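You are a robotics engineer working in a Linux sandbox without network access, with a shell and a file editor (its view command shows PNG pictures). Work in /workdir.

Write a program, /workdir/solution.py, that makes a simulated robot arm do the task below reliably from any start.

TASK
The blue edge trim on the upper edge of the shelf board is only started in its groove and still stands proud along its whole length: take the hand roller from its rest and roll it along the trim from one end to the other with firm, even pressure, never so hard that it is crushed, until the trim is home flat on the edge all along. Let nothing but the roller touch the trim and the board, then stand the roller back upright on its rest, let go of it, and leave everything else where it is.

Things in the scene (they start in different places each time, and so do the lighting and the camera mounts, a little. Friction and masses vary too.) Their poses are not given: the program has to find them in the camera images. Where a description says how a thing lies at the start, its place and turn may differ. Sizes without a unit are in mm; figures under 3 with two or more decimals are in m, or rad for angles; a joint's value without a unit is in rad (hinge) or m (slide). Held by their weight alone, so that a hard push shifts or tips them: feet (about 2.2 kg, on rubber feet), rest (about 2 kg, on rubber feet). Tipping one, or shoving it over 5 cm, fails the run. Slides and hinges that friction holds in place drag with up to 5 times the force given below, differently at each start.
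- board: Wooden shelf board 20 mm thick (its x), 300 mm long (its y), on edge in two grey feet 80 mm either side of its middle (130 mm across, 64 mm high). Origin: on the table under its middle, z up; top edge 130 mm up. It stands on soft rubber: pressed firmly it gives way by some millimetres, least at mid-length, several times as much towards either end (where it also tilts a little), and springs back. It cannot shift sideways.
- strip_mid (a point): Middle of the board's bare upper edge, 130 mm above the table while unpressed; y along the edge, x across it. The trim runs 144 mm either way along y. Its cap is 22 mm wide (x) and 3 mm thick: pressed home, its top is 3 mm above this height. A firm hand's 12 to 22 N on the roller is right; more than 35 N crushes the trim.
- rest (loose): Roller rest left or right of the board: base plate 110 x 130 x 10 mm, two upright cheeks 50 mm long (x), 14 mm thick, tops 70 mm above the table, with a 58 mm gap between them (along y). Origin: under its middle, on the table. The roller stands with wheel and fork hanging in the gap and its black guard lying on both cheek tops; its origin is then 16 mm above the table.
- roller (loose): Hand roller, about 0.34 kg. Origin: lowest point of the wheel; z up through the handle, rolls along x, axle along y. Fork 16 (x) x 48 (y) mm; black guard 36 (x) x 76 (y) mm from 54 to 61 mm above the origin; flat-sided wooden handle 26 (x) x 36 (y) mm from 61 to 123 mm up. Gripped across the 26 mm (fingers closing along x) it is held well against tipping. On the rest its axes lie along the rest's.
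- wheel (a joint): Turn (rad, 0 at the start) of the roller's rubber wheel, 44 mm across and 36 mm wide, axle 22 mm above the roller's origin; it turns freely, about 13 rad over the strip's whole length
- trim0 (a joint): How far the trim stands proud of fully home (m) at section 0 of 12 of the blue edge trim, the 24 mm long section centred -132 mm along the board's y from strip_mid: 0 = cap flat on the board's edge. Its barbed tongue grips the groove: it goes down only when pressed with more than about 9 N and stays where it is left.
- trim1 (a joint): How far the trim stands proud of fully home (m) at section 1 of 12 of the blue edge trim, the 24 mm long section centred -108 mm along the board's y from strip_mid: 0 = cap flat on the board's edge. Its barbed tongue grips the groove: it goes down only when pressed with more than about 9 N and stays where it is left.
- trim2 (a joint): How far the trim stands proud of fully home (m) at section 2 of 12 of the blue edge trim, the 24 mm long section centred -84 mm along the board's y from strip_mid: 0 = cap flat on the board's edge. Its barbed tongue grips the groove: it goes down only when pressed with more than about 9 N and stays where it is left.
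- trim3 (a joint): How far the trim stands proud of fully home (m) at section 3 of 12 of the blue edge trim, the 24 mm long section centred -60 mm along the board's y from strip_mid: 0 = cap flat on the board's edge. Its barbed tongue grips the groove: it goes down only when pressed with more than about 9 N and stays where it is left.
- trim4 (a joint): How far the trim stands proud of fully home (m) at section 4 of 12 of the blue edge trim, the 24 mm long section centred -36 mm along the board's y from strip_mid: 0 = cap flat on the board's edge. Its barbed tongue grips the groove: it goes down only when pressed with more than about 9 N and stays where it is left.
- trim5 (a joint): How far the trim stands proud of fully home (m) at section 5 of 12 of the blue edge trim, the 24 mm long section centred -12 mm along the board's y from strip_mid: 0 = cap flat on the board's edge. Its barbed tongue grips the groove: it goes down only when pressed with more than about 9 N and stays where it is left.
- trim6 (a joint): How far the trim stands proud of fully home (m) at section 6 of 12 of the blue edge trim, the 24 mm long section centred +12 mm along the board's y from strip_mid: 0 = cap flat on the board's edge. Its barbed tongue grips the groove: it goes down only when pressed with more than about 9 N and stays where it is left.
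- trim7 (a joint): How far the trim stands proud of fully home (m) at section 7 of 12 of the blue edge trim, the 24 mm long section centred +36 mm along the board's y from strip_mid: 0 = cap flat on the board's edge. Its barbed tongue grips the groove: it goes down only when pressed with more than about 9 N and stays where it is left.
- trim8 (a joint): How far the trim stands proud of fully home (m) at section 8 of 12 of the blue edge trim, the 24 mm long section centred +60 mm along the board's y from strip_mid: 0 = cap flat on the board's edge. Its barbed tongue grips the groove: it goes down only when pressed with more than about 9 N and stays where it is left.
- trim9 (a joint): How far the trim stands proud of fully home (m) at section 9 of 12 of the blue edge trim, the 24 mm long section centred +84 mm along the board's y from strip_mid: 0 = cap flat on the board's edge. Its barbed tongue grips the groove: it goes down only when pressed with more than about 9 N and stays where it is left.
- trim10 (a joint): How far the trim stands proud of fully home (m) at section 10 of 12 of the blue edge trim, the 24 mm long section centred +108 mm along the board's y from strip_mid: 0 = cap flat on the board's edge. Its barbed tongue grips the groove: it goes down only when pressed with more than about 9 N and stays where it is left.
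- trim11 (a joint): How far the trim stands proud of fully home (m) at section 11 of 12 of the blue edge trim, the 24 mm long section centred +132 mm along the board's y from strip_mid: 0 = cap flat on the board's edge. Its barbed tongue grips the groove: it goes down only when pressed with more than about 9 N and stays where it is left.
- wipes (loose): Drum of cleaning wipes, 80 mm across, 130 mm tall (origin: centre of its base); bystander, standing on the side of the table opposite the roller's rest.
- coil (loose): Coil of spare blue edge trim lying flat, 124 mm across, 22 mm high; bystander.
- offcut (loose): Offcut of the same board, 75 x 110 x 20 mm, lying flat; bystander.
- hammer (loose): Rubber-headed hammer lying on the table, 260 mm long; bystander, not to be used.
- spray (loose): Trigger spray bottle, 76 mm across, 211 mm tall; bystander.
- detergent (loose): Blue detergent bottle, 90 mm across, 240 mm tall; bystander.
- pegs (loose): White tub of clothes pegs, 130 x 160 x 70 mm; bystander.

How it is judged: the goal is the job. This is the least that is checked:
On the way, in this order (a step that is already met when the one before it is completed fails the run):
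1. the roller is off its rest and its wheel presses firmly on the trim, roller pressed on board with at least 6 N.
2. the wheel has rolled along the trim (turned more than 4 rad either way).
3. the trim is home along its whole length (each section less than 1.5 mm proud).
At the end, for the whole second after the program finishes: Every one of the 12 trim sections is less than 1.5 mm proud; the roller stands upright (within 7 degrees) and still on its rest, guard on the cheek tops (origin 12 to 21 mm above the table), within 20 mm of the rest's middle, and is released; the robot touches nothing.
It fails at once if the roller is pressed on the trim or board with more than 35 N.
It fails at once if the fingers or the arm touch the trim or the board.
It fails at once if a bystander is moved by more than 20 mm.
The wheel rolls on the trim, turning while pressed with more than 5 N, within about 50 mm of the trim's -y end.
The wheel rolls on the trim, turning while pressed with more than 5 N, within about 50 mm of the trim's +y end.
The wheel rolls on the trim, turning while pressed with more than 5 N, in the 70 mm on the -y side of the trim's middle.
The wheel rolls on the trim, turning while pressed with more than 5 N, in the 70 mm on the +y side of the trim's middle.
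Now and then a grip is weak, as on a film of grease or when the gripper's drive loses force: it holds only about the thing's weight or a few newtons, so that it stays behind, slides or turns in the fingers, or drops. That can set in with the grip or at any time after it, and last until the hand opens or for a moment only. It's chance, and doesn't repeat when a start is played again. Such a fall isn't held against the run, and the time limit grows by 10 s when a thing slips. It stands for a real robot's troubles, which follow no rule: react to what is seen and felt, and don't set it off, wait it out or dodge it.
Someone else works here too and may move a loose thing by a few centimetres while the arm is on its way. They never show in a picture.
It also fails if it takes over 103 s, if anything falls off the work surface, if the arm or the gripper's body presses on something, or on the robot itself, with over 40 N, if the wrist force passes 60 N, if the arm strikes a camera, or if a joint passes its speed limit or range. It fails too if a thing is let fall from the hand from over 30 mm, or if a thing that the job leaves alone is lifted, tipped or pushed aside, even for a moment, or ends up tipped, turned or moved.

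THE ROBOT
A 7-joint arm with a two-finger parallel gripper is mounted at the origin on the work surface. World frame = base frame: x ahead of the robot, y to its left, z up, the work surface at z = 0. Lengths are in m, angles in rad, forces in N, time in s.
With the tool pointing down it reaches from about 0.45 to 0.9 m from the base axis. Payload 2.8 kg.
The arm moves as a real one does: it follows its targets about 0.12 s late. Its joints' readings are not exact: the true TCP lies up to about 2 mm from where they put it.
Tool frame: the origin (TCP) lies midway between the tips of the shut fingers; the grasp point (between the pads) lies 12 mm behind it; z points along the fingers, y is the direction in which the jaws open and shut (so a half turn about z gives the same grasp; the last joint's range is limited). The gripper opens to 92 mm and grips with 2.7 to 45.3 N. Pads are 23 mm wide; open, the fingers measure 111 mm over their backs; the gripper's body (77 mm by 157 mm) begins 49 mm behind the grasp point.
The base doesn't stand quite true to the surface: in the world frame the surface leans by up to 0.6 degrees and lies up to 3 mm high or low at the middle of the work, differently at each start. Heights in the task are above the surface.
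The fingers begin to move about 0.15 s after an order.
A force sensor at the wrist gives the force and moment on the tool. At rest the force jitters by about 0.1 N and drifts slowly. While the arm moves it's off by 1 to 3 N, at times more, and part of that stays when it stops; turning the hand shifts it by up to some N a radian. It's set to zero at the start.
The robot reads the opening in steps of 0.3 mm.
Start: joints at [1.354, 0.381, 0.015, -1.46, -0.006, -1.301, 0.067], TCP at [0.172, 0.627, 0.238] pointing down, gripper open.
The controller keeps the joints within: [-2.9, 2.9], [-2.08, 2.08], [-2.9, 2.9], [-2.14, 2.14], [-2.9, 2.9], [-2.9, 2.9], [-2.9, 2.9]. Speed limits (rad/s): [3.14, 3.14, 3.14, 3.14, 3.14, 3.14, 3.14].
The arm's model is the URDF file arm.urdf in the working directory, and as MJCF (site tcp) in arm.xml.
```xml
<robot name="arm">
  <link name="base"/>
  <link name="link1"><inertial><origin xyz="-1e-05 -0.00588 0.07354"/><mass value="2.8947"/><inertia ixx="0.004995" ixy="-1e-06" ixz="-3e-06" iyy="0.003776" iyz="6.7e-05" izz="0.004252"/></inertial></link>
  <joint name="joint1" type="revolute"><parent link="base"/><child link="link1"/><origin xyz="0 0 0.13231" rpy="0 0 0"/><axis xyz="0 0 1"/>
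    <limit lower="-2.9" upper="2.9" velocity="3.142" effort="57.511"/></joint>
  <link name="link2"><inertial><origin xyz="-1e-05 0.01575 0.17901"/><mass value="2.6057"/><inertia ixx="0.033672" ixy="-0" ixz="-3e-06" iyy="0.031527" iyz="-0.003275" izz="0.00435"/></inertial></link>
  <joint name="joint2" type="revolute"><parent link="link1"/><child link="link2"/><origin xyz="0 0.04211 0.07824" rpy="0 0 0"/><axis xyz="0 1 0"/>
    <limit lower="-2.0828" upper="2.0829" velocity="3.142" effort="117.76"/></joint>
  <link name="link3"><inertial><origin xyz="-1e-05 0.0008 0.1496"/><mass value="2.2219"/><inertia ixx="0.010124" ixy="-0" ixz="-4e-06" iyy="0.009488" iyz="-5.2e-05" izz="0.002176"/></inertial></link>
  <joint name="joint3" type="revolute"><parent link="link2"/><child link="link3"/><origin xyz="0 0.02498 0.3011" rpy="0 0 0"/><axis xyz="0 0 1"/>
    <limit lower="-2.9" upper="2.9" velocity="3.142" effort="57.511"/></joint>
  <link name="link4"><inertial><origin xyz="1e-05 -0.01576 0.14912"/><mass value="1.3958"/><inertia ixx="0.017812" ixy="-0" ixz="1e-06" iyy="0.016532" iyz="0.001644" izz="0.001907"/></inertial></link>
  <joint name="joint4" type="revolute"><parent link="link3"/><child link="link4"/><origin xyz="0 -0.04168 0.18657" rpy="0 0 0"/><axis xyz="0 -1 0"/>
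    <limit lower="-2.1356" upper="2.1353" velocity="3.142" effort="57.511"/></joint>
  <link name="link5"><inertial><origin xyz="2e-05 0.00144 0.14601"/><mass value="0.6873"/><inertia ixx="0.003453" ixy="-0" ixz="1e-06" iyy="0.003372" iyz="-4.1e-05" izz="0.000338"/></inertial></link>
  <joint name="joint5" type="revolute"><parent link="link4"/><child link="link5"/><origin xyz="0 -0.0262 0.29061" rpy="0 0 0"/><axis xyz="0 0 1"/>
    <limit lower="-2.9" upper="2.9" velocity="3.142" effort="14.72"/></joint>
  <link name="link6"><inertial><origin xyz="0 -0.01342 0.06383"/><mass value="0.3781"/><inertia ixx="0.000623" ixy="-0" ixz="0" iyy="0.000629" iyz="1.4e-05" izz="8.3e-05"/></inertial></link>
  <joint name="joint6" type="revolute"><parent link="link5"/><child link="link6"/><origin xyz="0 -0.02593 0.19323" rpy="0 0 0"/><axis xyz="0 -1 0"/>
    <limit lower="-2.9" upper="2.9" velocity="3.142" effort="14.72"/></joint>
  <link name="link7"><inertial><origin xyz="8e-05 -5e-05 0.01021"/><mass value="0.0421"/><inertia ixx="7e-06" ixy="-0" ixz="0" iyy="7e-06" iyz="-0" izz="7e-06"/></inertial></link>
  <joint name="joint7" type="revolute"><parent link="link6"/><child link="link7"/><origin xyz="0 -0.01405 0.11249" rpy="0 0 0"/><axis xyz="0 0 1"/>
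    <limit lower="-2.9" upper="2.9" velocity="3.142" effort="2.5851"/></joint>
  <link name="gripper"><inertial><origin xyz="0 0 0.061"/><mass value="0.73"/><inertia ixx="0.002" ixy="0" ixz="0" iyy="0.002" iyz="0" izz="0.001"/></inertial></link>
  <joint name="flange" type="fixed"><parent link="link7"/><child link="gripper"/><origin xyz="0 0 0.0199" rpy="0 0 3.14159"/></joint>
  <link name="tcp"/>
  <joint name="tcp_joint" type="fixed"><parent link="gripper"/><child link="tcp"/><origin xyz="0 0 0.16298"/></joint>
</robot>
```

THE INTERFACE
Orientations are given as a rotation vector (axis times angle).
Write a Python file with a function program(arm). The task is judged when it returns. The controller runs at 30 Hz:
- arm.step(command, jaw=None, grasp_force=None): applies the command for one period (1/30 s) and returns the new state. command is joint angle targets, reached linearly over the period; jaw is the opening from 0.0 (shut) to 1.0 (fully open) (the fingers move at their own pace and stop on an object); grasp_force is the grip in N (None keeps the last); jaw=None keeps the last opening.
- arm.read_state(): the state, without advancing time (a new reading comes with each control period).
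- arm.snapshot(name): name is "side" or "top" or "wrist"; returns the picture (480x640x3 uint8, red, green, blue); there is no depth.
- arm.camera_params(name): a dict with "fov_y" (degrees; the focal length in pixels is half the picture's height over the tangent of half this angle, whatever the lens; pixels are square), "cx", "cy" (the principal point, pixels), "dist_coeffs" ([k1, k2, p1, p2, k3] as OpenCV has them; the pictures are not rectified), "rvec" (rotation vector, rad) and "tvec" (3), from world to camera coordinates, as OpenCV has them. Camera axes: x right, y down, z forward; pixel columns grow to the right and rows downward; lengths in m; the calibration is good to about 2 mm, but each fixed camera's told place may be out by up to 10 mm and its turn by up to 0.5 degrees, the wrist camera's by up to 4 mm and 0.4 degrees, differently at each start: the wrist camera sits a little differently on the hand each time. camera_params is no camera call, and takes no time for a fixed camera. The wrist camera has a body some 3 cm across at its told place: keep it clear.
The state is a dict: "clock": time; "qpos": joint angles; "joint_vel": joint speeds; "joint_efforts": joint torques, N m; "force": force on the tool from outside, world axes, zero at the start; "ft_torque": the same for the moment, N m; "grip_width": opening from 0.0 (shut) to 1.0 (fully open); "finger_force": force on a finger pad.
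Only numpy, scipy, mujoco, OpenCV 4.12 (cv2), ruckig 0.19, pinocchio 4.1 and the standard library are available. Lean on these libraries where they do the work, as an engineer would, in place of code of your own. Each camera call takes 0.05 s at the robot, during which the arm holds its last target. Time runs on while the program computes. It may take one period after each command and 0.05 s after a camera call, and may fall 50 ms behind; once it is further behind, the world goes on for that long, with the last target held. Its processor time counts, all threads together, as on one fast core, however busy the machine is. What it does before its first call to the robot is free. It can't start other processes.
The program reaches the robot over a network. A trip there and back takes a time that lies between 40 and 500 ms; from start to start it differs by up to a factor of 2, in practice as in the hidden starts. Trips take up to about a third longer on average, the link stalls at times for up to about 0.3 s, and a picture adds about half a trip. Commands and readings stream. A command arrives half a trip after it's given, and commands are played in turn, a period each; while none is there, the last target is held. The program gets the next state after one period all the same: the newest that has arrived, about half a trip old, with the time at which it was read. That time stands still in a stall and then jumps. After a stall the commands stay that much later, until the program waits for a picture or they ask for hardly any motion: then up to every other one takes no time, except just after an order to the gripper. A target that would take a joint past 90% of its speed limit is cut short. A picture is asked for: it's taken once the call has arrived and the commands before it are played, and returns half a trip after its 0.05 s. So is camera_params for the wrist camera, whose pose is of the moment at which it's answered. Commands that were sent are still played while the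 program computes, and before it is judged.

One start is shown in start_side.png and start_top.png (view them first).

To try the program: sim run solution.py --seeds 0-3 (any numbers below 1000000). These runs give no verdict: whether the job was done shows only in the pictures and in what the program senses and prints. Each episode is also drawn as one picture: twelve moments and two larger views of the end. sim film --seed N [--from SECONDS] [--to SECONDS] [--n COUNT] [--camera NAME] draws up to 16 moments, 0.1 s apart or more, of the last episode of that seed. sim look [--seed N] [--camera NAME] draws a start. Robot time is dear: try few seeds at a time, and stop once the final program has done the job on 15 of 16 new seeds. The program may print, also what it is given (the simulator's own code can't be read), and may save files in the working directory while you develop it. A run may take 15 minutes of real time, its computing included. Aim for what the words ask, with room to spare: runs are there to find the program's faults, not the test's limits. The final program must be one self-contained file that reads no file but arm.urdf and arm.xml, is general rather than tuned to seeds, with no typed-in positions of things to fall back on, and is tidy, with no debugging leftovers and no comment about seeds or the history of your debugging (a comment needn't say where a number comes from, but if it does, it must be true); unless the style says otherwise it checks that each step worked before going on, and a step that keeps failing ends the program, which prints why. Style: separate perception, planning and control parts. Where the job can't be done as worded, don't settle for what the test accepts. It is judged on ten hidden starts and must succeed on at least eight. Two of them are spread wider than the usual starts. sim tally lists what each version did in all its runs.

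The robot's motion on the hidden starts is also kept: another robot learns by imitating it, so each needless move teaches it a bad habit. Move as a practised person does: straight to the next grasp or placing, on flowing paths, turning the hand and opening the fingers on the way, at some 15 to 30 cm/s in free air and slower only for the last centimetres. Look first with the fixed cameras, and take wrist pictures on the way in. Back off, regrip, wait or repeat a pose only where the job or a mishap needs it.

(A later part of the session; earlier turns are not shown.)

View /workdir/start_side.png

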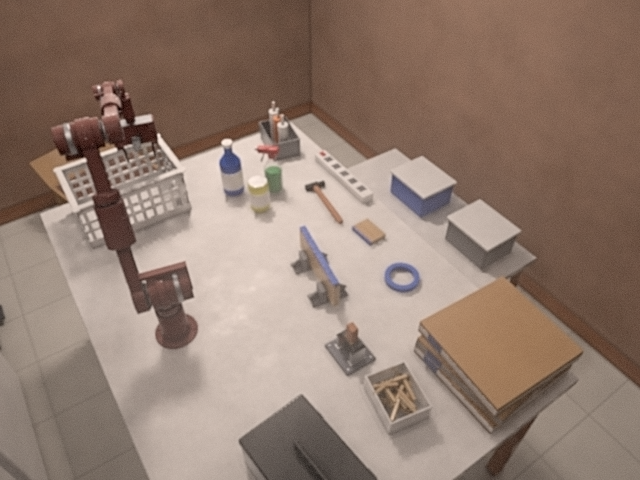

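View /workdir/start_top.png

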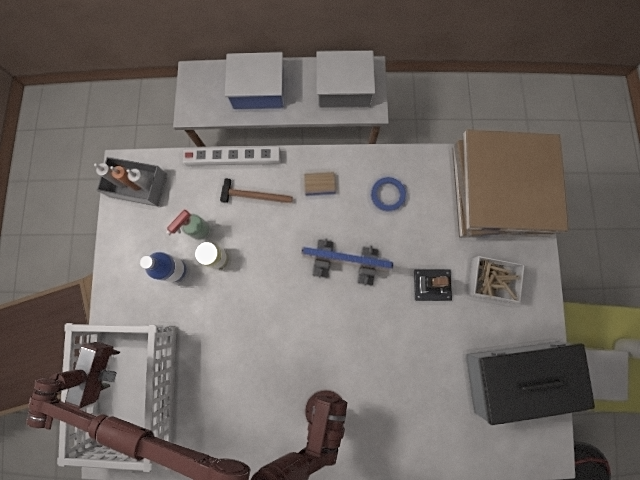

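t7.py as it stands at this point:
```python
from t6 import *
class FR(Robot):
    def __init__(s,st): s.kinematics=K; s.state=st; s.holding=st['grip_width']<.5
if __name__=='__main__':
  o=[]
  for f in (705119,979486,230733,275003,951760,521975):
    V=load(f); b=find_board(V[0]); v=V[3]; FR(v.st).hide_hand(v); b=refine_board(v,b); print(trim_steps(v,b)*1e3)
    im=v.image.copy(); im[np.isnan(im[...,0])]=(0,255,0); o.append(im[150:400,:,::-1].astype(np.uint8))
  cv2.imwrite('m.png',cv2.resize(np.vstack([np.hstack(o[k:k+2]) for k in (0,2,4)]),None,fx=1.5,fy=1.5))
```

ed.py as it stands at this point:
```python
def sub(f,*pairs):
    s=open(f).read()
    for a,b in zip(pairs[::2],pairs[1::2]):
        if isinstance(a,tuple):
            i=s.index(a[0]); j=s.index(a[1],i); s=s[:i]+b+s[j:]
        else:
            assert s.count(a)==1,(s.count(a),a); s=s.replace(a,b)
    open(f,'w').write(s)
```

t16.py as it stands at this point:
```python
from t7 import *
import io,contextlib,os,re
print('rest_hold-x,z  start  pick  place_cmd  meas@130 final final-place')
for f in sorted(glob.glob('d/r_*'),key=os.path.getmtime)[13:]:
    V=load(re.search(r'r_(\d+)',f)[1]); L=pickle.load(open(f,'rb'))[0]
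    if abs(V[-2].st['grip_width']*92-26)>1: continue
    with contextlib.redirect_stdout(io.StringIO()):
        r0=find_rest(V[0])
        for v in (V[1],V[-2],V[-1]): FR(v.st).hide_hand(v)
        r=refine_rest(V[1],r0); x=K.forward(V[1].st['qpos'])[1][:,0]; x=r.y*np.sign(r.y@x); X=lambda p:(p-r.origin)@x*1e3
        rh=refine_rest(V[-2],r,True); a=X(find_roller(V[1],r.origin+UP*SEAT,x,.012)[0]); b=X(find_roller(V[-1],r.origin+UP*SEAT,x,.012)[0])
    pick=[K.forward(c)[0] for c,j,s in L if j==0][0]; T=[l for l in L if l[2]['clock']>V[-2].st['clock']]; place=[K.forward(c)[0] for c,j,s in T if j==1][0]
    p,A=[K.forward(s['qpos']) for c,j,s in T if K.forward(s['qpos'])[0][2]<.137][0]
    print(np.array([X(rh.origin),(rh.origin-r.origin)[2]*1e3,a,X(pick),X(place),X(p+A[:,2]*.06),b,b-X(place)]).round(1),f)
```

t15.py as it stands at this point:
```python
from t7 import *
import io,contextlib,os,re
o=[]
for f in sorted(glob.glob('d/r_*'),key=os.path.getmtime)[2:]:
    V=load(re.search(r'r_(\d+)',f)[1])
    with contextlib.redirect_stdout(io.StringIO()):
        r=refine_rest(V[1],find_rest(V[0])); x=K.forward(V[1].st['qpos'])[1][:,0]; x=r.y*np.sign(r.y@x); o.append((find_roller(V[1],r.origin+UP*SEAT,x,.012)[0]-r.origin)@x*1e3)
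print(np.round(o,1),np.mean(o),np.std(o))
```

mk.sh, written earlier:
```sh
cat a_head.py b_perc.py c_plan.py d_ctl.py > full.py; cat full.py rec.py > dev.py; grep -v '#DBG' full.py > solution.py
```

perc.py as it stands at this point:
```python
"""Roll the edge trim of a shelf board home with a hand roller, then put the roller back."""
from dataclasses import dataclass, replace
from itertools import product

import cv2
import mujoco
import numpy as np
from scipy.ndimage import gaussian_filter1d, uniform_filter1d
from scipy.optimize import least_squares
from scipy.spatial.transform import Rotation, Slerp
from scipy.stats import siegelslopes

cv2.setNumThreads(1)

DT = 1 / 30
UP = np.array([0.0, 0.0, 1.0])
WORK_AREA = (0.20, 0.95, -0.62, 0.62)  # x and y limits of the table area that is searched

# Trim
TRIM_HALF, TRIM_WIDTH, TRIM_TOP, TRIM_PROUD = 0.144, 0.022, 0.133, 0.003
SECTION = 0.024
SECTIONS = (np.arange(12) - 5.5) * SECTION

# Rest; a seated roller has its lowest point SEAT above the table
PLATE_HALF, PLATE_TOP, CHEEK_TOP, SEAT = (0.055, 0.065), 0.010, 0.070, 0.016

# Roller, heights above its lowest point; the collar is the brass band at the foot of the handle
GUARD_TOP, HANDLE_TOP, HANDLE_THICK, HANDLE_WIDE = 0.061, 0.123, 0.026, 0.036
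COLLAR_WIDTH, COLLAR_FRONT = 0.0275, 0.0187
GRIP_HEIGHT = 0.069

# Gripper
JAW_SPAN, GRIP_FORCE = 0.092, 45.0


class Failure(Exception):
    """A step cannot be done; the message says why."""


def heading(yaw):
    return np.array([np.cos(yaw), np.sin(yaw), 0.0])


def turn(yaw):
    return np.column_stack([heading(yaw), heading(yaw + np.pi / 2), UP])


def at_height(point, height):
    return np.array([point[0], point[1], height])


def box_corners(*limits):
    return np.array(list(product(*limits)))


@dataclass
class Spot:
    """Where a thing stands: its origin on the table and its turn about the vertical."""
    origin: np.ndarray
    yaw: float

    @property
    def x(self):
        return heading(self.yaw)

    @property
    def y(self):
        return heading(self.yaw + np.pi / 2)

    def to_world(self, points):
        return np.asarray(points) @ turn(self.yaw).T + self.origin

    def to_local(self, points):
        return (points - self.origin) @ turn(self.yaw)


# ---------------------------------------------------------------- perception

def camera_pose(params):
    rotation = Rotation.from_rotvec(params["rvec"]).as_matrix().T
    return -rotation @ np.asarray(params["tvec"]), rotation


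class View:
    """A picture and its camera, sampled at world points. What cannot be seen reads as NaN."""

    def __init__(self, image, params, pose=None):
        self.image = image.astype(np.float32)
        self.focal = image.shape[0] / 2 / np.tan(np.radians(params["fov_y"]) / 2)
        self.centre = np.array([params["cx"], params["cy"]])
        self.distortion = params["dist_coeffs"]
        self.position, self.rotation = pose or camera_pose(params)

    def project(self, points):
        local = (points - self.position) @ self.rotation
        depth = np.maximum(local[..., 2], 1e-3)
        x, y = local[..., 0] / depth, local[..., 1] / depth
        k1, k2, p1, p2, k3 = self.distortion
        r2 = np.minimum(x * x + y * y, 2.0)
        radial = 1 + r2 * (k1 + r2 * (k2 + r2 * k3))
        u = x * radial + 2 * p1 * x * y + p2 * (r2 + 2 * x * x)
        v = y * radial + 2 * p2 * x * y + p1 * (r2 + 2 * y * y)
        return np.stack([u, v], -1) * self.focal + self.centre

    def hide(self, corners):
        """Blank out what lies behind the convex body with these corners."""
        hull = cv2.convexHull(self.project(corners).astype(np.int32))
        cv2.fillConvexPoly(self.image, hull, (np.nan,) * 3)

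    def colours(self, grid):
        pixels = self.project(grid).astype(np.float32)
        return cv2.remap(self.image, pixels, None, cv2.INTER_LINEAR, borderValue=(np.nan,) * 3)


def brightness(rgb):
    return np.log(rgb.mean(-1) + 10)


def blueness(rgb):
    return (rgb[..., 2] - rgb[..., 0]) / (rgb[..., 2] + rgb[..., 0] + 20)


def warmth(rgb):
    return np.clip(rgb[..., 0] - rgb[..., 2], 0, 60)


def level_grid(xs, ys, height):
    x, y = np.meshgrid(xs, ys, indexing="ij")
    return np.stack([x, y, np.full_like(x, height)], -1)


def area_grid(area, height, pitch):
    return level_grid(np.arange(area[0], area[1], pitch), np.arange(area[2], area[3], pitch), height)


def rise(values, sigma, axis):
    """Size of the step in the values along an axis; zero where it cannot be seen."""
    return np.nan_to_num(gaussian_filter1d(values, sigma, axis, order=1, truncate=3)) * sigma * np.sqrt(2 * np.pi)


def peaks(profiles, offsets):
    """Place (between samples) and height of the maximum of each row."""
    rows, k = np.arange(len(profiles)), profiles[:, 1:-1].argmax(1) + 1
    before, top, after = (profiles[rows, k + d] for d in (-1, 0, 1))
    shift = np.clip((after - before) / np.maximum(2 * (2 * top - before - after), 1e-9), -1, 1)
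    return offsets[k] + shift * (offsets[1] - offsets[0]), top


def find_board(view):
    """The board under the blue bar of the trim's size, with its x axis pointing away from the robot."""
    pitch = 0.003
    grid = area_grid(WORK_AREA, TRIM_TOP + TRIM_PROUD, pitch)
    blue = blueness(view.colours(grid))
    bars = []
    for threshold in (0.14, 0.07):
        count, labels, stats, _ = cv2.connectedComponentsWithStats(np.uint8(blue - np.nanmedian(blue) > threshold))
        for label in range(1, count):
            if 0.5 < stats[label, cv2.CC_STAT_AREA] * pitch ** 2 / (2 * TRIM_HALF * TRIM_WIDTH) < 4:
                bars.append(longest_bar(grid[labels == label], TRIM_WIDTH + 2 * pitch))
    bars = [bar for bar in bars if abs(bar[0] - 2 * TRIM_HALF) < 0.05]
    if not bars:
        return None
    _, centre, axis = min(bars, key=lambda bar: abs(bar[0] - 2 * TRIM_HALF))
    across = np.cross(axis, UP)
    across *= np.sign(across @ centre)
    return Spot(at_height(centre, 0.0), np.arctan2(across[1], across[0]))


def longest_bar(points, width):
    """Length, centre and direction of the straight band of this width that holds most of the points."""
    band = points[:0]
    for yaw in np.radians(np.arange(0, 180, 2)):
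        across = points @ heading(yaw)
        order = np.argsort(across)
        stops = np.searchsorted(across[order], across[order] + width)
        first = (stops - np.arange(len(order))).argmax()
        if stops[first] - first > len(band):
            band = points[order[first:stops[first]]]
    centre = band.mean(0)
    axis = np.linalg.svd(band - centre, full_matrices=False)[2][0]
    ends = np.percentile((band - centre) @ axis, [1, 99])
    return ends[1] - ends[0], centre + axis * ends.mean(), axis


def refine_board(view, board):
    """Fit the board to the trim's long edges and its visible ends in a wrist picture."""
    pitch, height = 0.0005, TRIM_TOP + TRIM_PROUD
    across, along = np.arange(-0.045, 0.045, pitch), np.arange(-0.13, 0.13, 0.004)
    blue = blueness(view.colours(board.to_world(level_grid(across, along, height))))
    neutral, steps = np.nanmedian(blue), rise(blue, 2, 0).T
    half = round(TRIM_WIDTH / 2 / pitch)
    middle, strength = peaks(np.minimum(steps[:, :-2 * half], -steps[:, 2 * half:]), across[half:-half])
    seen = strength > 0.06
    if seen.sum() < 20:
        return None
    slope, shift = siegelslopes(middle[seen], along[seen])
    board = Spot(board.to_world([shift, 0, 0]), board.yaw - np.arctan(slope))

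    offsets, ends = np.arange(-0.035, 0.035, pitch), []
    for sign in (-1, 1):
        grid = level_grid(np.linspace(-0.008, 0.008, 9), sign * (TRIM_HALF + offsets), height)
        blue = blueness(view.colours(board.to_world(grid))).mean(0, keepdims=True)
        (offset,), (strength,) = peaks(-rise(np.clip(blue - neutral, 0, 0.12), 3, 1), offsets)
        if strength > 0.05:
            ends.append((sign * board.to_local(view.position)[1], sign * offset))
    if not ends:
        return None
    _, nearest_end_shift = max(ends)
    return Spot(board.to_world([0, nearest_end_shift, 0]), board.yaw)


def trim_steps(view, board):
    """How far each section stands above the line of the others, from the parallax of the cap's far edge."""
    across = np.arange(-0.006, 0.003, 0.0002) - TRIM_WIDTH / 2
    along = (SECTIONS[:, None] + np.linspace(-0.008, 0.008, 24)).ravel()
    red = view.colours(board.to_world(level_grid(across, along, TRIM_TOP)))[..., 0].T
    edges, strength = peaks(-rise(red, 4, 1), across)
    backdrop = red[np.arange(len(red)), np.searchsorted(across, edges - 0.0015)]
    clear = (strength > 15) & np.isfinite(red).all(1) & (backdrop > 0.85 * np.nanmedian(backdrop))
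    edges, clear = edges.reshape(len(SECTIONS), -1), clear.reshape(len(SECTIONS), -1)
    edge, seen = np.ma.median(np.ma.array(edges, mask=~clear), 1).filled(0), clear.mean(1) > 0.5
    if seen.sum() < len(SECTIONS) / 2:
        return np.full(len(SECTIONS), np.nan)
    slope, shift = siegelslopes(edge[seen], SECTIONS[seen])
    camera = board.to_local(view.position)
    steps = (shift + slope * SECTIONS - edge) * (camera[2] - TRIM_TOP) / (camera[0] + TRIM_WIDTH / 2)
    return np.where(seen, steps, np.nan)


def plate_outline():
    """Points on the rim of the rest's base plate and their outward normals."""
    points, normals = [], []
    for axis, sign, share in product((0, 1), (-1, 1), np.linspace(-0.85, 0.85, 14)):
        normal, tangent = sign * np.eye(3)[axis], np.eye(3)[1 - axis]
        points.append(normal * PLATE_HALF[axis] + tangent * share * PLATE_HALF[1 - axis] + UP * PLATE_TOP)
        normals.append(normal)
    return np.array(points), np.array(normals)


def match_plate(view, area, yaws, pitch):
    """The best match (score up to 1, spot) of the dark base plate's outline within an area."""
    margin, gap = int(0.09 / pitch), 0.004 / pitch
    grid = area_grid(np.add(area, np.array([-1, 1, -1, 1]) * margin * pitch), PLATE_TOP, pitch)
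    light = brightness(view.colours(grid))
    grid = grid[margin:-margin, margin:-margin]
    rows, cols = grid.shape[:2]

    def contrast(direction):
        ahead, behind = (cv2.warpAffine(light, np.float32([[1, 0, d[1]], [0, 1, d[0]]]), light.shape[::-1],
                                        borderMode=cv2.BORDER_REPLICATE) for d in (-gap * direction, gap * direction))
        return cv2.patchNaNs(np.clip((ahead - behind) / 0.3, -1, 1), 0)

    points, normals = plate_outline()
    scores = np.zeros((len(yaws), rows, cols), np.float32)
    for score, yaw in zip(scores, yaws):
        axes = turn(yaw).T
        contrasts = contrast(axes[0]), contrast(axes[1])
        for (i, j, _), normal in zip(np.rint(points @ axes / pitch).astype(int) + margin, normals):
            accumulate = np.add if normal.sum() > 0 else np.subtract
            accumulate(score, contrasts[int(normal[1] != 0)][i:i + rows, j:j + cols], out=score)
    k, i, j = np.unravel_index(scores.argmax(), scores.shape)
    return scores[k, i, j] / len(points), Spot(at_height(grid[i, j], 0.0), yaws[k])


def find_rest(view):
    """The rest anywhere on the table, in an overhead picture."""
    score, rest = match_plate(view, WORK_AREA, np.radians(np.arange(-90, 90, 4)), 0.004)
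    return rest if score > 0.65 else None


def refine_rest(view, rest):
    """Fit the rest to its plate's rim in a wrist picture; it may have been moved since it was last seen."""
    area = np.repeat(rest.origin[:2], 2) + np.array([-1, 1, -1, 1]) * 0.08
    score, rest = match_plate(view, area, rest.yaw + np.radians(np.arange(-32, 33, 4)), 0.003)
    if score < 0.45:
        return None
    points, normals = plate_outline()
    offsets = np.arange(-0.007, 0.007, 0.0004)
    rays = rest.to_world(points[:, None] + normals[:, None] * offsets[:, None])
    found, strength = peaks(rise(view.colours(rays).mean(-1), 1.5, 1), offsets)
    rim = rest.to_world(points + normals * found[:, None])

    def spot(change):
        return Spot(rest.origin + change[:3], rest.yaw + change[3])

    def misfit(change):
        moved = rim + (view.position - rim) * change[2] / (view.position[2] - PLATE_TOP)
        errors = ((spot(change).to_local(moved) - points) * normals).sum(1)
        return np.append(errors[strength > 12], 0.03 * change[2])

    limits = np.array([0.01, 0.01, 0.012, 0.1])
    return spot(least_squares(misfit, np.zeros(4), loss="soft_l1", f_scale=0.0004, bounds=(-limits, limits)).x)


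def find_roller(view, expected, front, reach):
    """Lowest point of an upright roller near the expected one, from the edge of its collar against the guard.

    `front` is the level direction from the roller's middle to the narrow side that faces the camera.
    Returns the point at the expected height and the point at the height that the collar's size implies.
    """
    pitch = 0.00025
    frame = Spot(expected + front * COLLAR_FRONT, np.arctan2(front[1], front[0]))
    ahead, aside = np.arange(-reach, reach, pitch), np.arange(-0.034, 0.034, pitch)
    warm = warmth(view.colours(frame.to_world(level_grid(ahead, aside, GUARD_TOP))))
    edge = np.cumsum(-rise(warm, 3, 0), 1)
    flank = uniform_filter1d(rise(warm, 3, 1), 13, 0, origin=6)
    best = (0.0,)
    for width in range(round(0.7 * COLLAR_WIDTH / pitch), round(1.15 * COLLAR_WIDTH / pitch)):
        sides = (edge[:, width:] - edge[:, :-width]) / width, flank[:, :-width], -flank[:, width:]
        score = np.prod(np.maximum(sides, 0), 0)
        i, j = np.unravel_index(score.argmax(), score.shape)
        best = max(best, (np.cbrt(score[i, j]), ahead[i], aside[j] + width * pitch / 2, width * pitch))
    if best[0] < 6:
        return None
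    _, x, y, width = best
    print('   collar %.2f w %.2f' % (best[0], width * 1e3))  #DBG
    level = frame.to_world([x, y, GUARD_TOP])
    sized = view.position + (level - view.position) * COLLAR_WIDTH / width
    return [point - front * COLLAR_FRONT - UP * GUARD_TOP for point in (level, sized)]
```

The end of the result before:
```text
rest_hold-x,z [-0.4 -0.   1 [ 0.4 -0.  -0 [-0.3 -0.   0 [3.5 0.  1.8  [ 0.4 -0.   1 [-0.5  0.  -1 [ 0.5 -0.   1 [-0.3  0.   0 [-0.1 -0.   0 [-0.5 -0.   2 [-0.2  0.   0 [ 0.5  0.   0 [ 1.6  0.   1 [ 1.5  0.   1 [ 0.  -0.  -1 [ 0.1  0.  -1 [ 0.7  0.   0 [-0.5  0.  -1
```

```bash
cd /workdir; cat > t17.py <<'E'
from t7 import *
o=[]
for f in (721949,501903):
    V=load(f)
    for v in (V[1],V[-2]): FR(v.st).hide_hand(v)
    r=refine_rest(V[1],find_rest(V[0])); rh=refine_rest(V[-2],r,True)
    for v,s in ((V[1],r),(V[-2],rh)):
        im=cv2.resize(np.nan_to_num(v.image)[100:320,240:420,::-1].astype(np.uint8),None,fx=2.5,fy=2.5)
        for p in v.project(s.to_world(plate_outline()[0])): cv2.circle(im,tuple(((p-[239.5,99.5])*2.5).astype(int).tolist()),1,(0,0,255),-1)
        o.append(im)
cv2.imwrite('z.png',np.hstack(o))
E
python3 t17.py
```

View /workdir/z.png

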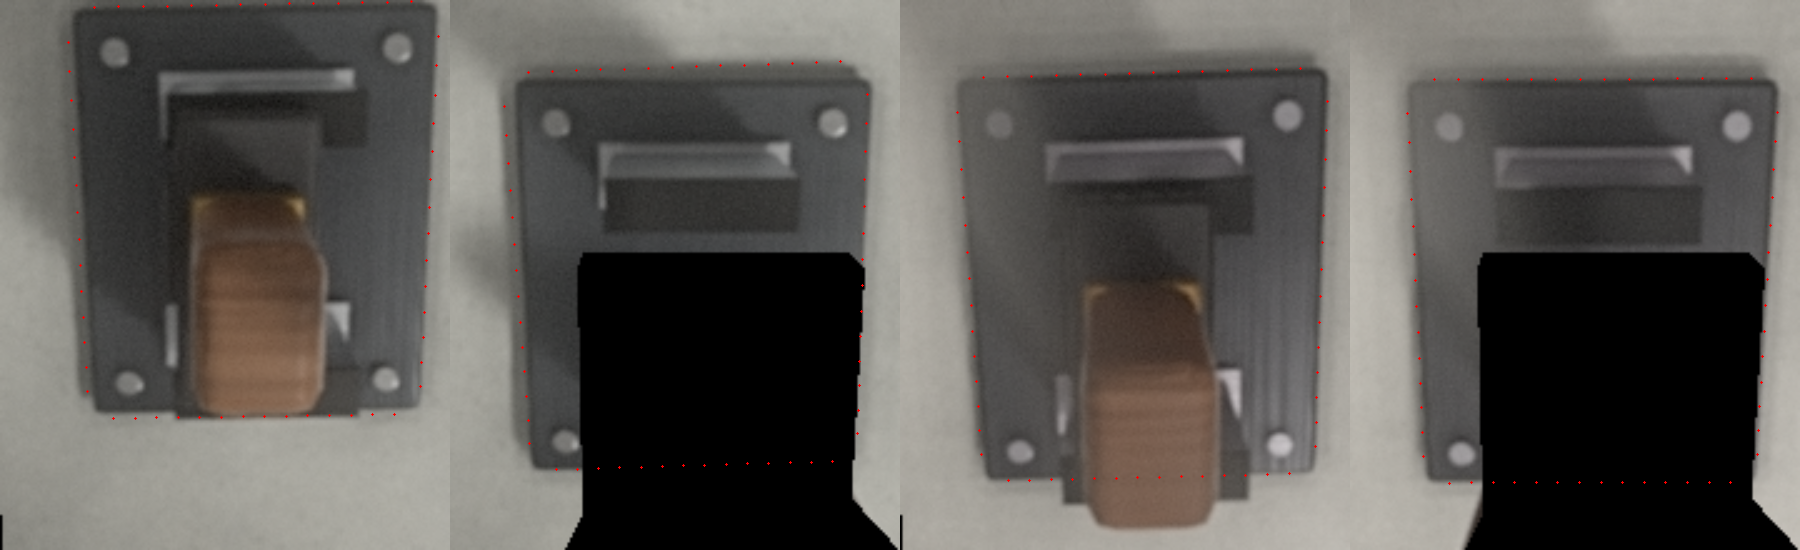

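```bash
cd /workdir; python3 - <<'E'
from ed import sub
sub('b_perc.py',"    found, strength = peaks(rise(view.colours(rays).mean(-1), 1.5, 1), offsets)\n",
'''    colours = view.colours(rays)
    # The rim is the innermost clear edge on each ray; the edge of its shadow lies further out.
    contrast = rise(brightness(colours), 1.5, 1)
    first = offsets[(contrast > 0.6 * contrast.max(1, keepdims=True)).argmax(1)]
    found, strength = peaks(rise(colours.mean(-1), 1.5, 1) * (offsets < first[:, None] + 0.0021), offsets)
''')
E
sh mk.sh; python3 t16.py | cut -c1-16 | tr '\n' ' '; python3 t15.py
```

```text
rest_hold-x,z  s [-0.4 -0.   1.8  [ 0.4 -0.  -0.5  [-0.3  0.   0.8  [ 0.3 -0.   1.3  [ 0.4 -0.   1.8  [-0.5  0.  -1.3  [ 0.5 -0.   1.5  [-0.3  0.   0.8  [-0.1 -0.  -0.3  [-0.5  0.   2.2  [-0.6  0.   3.   [ 0.5  0.   0.3  [ 1.6  0.   1.   [-0.2  0.   3.3  [ 0.3  0.  -0.7  [-1.3  0.  -0.8  [ 0.7  0.   0.5  [-0.7  0.  -0.8  [ 3.3  1.3 -1.   2.3 -1.8 -1.7 -2.5 -1.2  0.8  1.5  1.  -0.5  1.8 -0.5  0.8  1.3  1.8 -1.3  1.5  0.8 -0.3  2.2  3.   0.3 -1.8  1.   3.3 -0.7 -0.8  0.5 -0.8] 0.4274193548387185 1.5465799265808522
```

```bash
cd /workdir; cat > t17.py <<'E'
from t7 import *
o=[]
for f in (865391,59053,954028):
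    V=load(f); v=V[1]; FR(v.st).hide_hand(v); s=refine_rest(v,find_rest(V[0])); x=s.y*np.sign(s.y@K.forward(v.st['qpos'])[1][:,0]); w=find_roller(v,s.origin+UP*SEAT,x,.012)[0]; print(s.origin*1e3,s.yaw,s.to_local(w)*1e3)
    im=cv2.resize(np.nan_to_num(v.image)[110:330,240:440,::-1].astype(np.uint8),None,fx=3,fy=3)
    for p in v.project(np.vstack([s.to_world(plate_outline()[0]),[w+x*COLLAR_FRONT+UP*COLLAR_TOP+s.x*k for k in (-.0137,0,.0137)]])): cv2.circle(im,tuple(((p-[239.5,109.5])*3).astype(int).tolist()),2,(0,0,255),-1)
    o.append(im)
cv2.imwrite('z.png',np.hstack(o))
E
python3 t17.py
```

View /workdir/z.png

```text
   collar 26.35 w 27.25
[355.54 328.98  -0.03] 0.1844885481253872 [-5.38  3.25 16.  ]
   collar 23.95 w 27.50
[513.63 291.54  -7.37] -0.33505871111180574 [-5.  3. 16.]
   collar 25.38 w 26.75
[536.77 467.16  -6.88] 0.03270241174951895 [ 3.63  3.25 16.  ]
```

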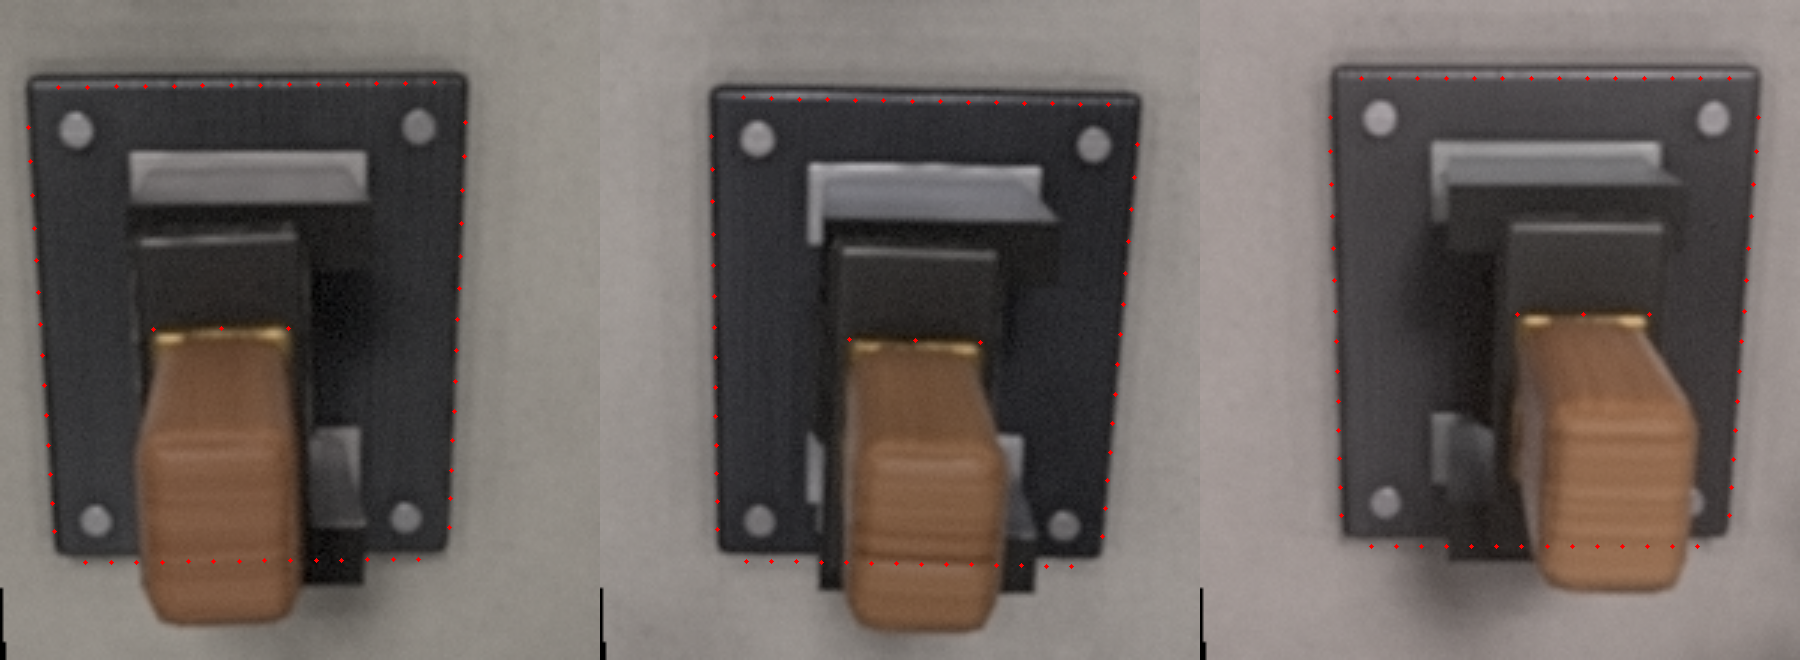

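```bash
cd /workdir; python3 - <<'E'
from ed import sub
sub('b_perc.py',("    # The rim is the innermost","    first = offsets"),'''    # The rim is the first lasting rise in brightness: glints lie inside it, the edge of its shadow outside.
    contrast = rise(np.minimum.accumulate(brightness(colours)[:, ::-1], 1)[:, ::-1], 1.5, 1)
''')
E
sh mk.sh; python3 t16.py | cut -c1-16 | tr '\n' ' '; python3 t15.py; awk 'length>120' solution.py; grep -c -e DBG -e seed solution.py
```

```text
rest_hold-x,z  s [-0.4 -0.   1.8  [ 0.4 -0.  -0.5  [-0.3  0.   0.8  [ 0.3 -0.   1.3  [ 0.4 -0.   1.8  [-0.5  0.  -1.2  [ 0.5 -0.   1.5  [-0.3  0.   0.8  [-0.1 -0.  -0.3  [-0.5  0.   2.2  [-0.2  0.   0.3  [ 0.5  0.   0.3  [ 1.6  0.   1.   [ 1.5  0.   1.2  [ 0.  -0.  -1.   [-1.4  0.  -0.7  [ 0.6  0.   0.5  [-0.7  0.  -0.7  [ 0.7  1.  -1.   2.3 -1.2 -1.7 -2.5 -1.2  0.8  1.5  1.  -0.5  1.8 -0.5  0.8  1.3  1.8 -1.2  1.5  0.8 -0.3  2.2  0.3  0.3 -1.7  1.   1.2 -1.  -0.7  0.5 -0.7] 0.19354838709678882 1.258374651599318
0
```

```bash
cd /workdir; sim run solution.py --seeds 5000-5015 | grep -v -e printed: -e drawn | sed 's/(forces smoothed.*limit)//'; python3 -c "
import cv2,numpy as np,glob
o=[]
for s in range(5000,5016):
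    a=cv2.imread(glob.glob('pics/film*_%d.png'%s)[0])[675:]; o.append(np.hstack([cv2.resize(a[90:350,200:420],(186,220)),a[150:370,750:1080]]))
cv2.imwrite('m.png',np.vstack([np.hstack(o[k:k+4]) for k in range(0,16,4)]))"
```

View /workdir/m.png

```text
seed 5000: ran (34.67 s, 0.24 s of it while the program computed)
  peaks : {'wrist_N': 20.37, 'joint_speed': 0.49}; upsets: ['feet was moved 32 mm at 14.0 s']
    The roller has left the fingers.
    The trim is home and the roller is back on its rest.
seed 5001: ran (28.09 s, 0.5 s of it while the program computed)
  peaks : {'wrist_N': 21.6, 'joint_speed': 0.46}
    The trim's edge cannot be measured in this light; going by the rolling force alone.
    The trim is home and the roller is back on its rest.
seed 5002: ran (37.68 s, 0.44 s of it while the program computed)
  peaks : {'wrist_N': 27.92, 'joint_speed': 0.42}; upsets: ['feet was moved 31 mm at 11.0 s']
    The wheel has lost the trim; looking again.
    The trim is home and the roller is back on its rest.
seed 5003: ran (33.92 s, 0.33 s of it while the program computed)
  peaks : {'wrist_N': 21.21, 'joint_speed': 0.47}; upsets: ['feet was moved 25 mm at 11.7 s']
    The wheel has lost the trim; looking again.
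    The trim is home and the roller is back on its rest.
seed 5004: ran (31.96 s, 0.29 s of it while the program computed)
  peaks : {'wrist_N': 20.03, 'joint_speed': 0.46}
    The roller has left the fingers.
    The trim is home and the roller is back on its rest.
seed 5005: ran (27.4 s, 0.12 s of it while the program computed)
  peaks : {'wrist_N': 19.19, 'joint_speed': 0.4}
    The trim is home and the roller is back on its rest.
seed 5006: ran (28.45 s, 0.31 s of it while the program computed)
  peaks : {'wrist_N': 19.85, 'joint_speed': 0.47}
    The trim is home and the roller is back on its rest.
seed 5007: ran (31.23 s, 0.36 s of it while the program computed)
  peaks : {'wrist_N': 17.94, 'joint_speed': 0.44}
    The trim is home and the roller is back on its rest.
seed 5008: ran (32.47 s, 0.15 s of it while the program computed)
  peaks : {'wrist_N': 17.7, 'joint_speed': 0.52}
    The trim is home and the roller is back on its rest.
seed 5009: ran (36.4 s, 0.42 s of it while the program computed)
  peaks : {'wrist_N': 20.16, 'joint_speed': 0.39}; upsets: ['feet was moved 29 mm at 11.9 s']
    The wheel has lost the trim; looking again.
    The trim is home and the roller is back on its rest.
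seed 5010: ran (37.1 s, 0.17 s of it while the program computed)
  peaks : {'wrist_N': 18.45, 'joint_speed': 0.51}; upsets: ['feet was moved 34 mm at 11.3 s']
    The wheel has lost the trim; looking again.
    The trim is home and the roller is back on its rest.
seed 5011: ran (27.62 s, 0.19 s of it while the program computed)
  peaks : {'wrist_N': 17.27, 'joint_speed': 0.49}
    The trim is home and the roller is back on its rest.
seed 5012: ran (31.46 s, 0.14 s of it while the program computed)
  peaks : {'wrist_N': 19.14, 'joint_speed': 0.45}
    The trim is home and the roller is back on its rest.
seed 5013: ran (39.07 s, 0.22 s of it while the program computed)
  peaks : {'wrist_N': 21.07, 'joint_speed': 0.48}; upsets: ['feet was moved 25 mm at 15.4 s']
    The wheel has lost the trim; looking again.
    The trim is home and the roller is back on its rest.
seed 5014: ran (31.54 s, 0.17 s of it while the program computed)
  peaks : {'wrist_N': 16.99, 'joint_speed': 0.49}
    The trim is home and the roller is back on its rest.
seed 5015: ran (32.93 s, 0.18 s of it while the program computed)
  peaks : {'wrist_N': 19.47, 'joint_speed': 0.47}; upsets: ['feet was moved 31 mm at 10.9 s']
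    The wheel has lost the trim; looking again.
    The trim is home and the roller is back on its rest.
16 run
```

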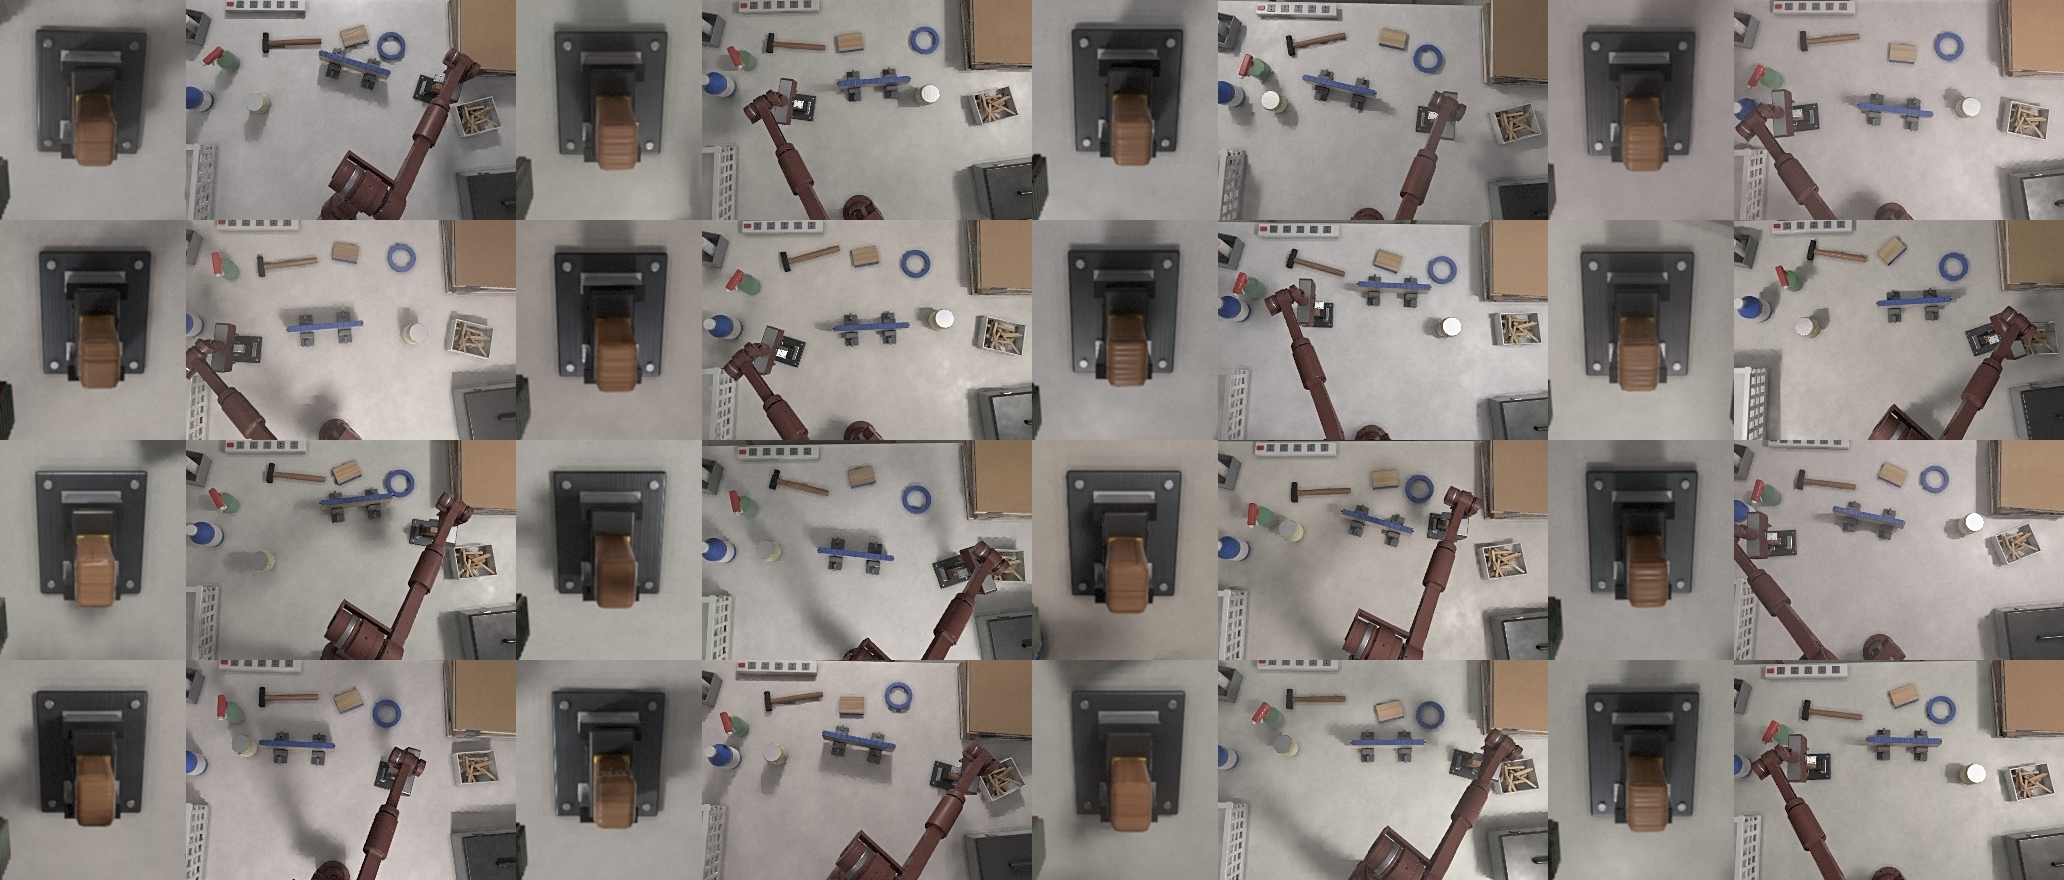

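```bash
cd /workdir; sim film --seed 5001 --from 19.6 --to 21.1 --n 4 --camera wrist > o.txt; cp $(grep -o '/.*png' o.txt) z.png; mkdir -p dev; mv a_head.py b_perc.py c_plan.py d_ctl.py t[0-9]*.py fault_*.py probe*.py p1.py k.py base.py perc.py rec.py show.py scan.py ed.py full.py dev.py dev_off.py *.sh o.txt d m*.png p.png p2.png dev/; rm -rf __pycache__; python3 - <<'E'
import ast,re
s=open('solution.py').read(); t=ast.parse(s)
names={n.name for n in ast.walk(t) if isinstance(n,(ast.FunctionDef,ast.ClassDef))}|set(re.findall(r'\b[A-Z][A-Z_]{2,}\b',s))|{a.name for n in ast.walk(t) if isinstance(n,ast.ImportFrom) for a in n.names}
print('unused:',[n for n in names if len(re.findall(r'\b'+n+r'\b',s))<2])
E
grep -n '#' solution.py | cut -c1-150; sim tally | tail -4; ls
```

View /workdir/z.png

```text
unused: ['BORDER_REPLICATE', 'INTER_LINEAR', 'CC_STAT_AREA', 'program', 'ZYX']
18:WORK_AREA = (0.20, 0.95, -0.62, 0.62)  # x and y limits of the table area that is searched
20:# Board and trim
24:FOOT_PLACE, FOOT_HALF = 0.080, 0.028  # along the board
26:# Rest; a seated roller has its lowest point SEAT above the table
29:# Roller, heights above its lowest point; the collar is the brass band at the foot of the handle
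33:GRIP_HEIGHT = 0.072  # of the fingertips
36:# Gripper
39:SENSOR_SETBACK = 0.163  # moments are given about the flange
41:# Spray bottle: height of its red head, and how far the white nozzle sticks out of that
92:    tilt: float  # of its axis, from upright
93:    height: float  # of the handle's middle
94:    width: float  # of the handle, seen from above
95:    facing: float  # about its axis, from the roller's x to the side that is up
98:FLAT = Posture(np.radians(95), 0.016, HANDLE_WIDE, 0.0)  # on the wheel and the handle's end
99:ON_EDGE = Posture(np.radians(108), 0.027, HANDLE_THICK, np.pi / 2)  # on the guard's and the handle's end
102:# ---------------------------------------------------------------- perception
239:    # Ends that disagree mean that something blue lies behind one of them.
264:    # No section can lie below home, so the line that counts runs along the lowest ones.
266:    # An edge made faint by glare or shade reads somewhat too high.
301:        # Glare can make the plate as bright as the table, but its rim stays dark.
338:    # The rim is the first lasting rise in brightness: glints lie inside it, the edge of its shadow outside.
451:    # The narrow outline also fits a roller that lies flat fairly well, but not the other way round.
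476:# ------------------------------------------------------------------ planning
477:# A hand attitude is (yaw, tilt, lean): the yaw of the tool's x axis, on whose side the wrist camera
478:# sits, then the turns from straight down about the tool's y axis (along the jaws' travel) and x axis.
480:TRAVEL_HEIGHT = 0.29  # fingertips clear of the tallest bottle
481:CARRY_HEIGHT = 0.255  # wheel clear of the trim
482:HOVER_HEIGHT = 0.175  # fingertips clear of the seated handle, a held wheel clear of the cheeks
484:STROKE_END = 0.137  # over the outer sections once the board has tilted under the wheel
486:# For a fallen roller
488:SEATING_TILT = np.radians(50)  # small enough to keep the wrist above the bottles
489:CROWDED = 2.0  # cost of a grip above which the roller is first moved to a better spot
754:# ------------------------------------------------------------------- control
756:PASS_FORCES = (17.0, 19.0, 21.0, 22.0, 22.0)  # for the first pass and for those over what is left proud
758:PROUD_LIMITS = (0.0012, 0.0015)  # step that calls for a second, harder press, and for any further one
760:ARM_GIVE, FORCE_BANDWIDTH = 0.00017, 2.0  # m/N, rad/s
903:        self.wheel_in_hand = np.array([0.0, 0.0, GRIP_HEIGHT])  # the roller's lowest point, tool frame
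904:        self.grip_seen = False  # measured in a picture since the fingers closed
905:        self.grip_changed = False  # no longer as it was taken at the rest
906:        self.grip_spoilt = False  # too shallow or crooked to roll with
940:    # The roller and its rest
975:        # A held roller hides too much of the plate for its height to be measured again.
1087:    # A fallen roller
1169:    # The trim
1275:                # The arm springs forward once the last section is down, so the stroke ends that much early.
1314:        slant = 0.12 * np.sign(grip_attitude(self.rest, before)[0] - before.yaw)  # edges cross the pixel rows
version 27, dev.py: 1 runs, on seeds 4005; peak wrist force 20 N, highest fall 0 mm, largest shift of a thing to be left alone 0 mm
version 28, dev_off.py: 1 runs, on seeds 4005; peak wrist force 20 N, highest fall 0 mm, largest shift of a thing to be left alone 0 mm
version 29, dev.py: 1 runs, on seeds 4011; peak wrist force 21 N, highest fall 0 mm, largest shift of a thing to be left alone 0 mm
version 30, solution.py as it stands: 16 runs, on seeds 5000-5015; peak wrist force 28 N, highest fall 0 mm, largest shift of a thing to be left alone 0 mm
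arm.urdf
arm.xml
dev
pics
solution.py
start_side.png
start_top.png
z.png
```

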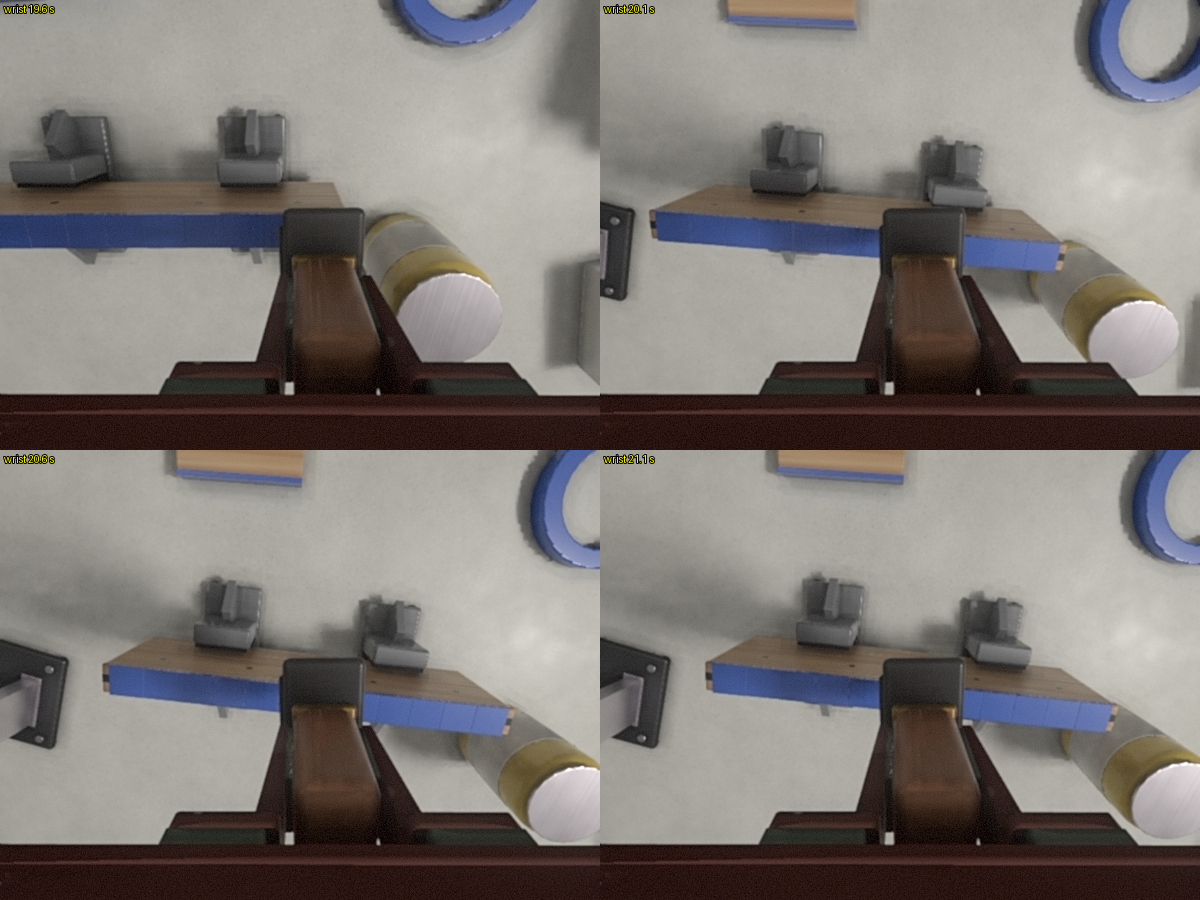

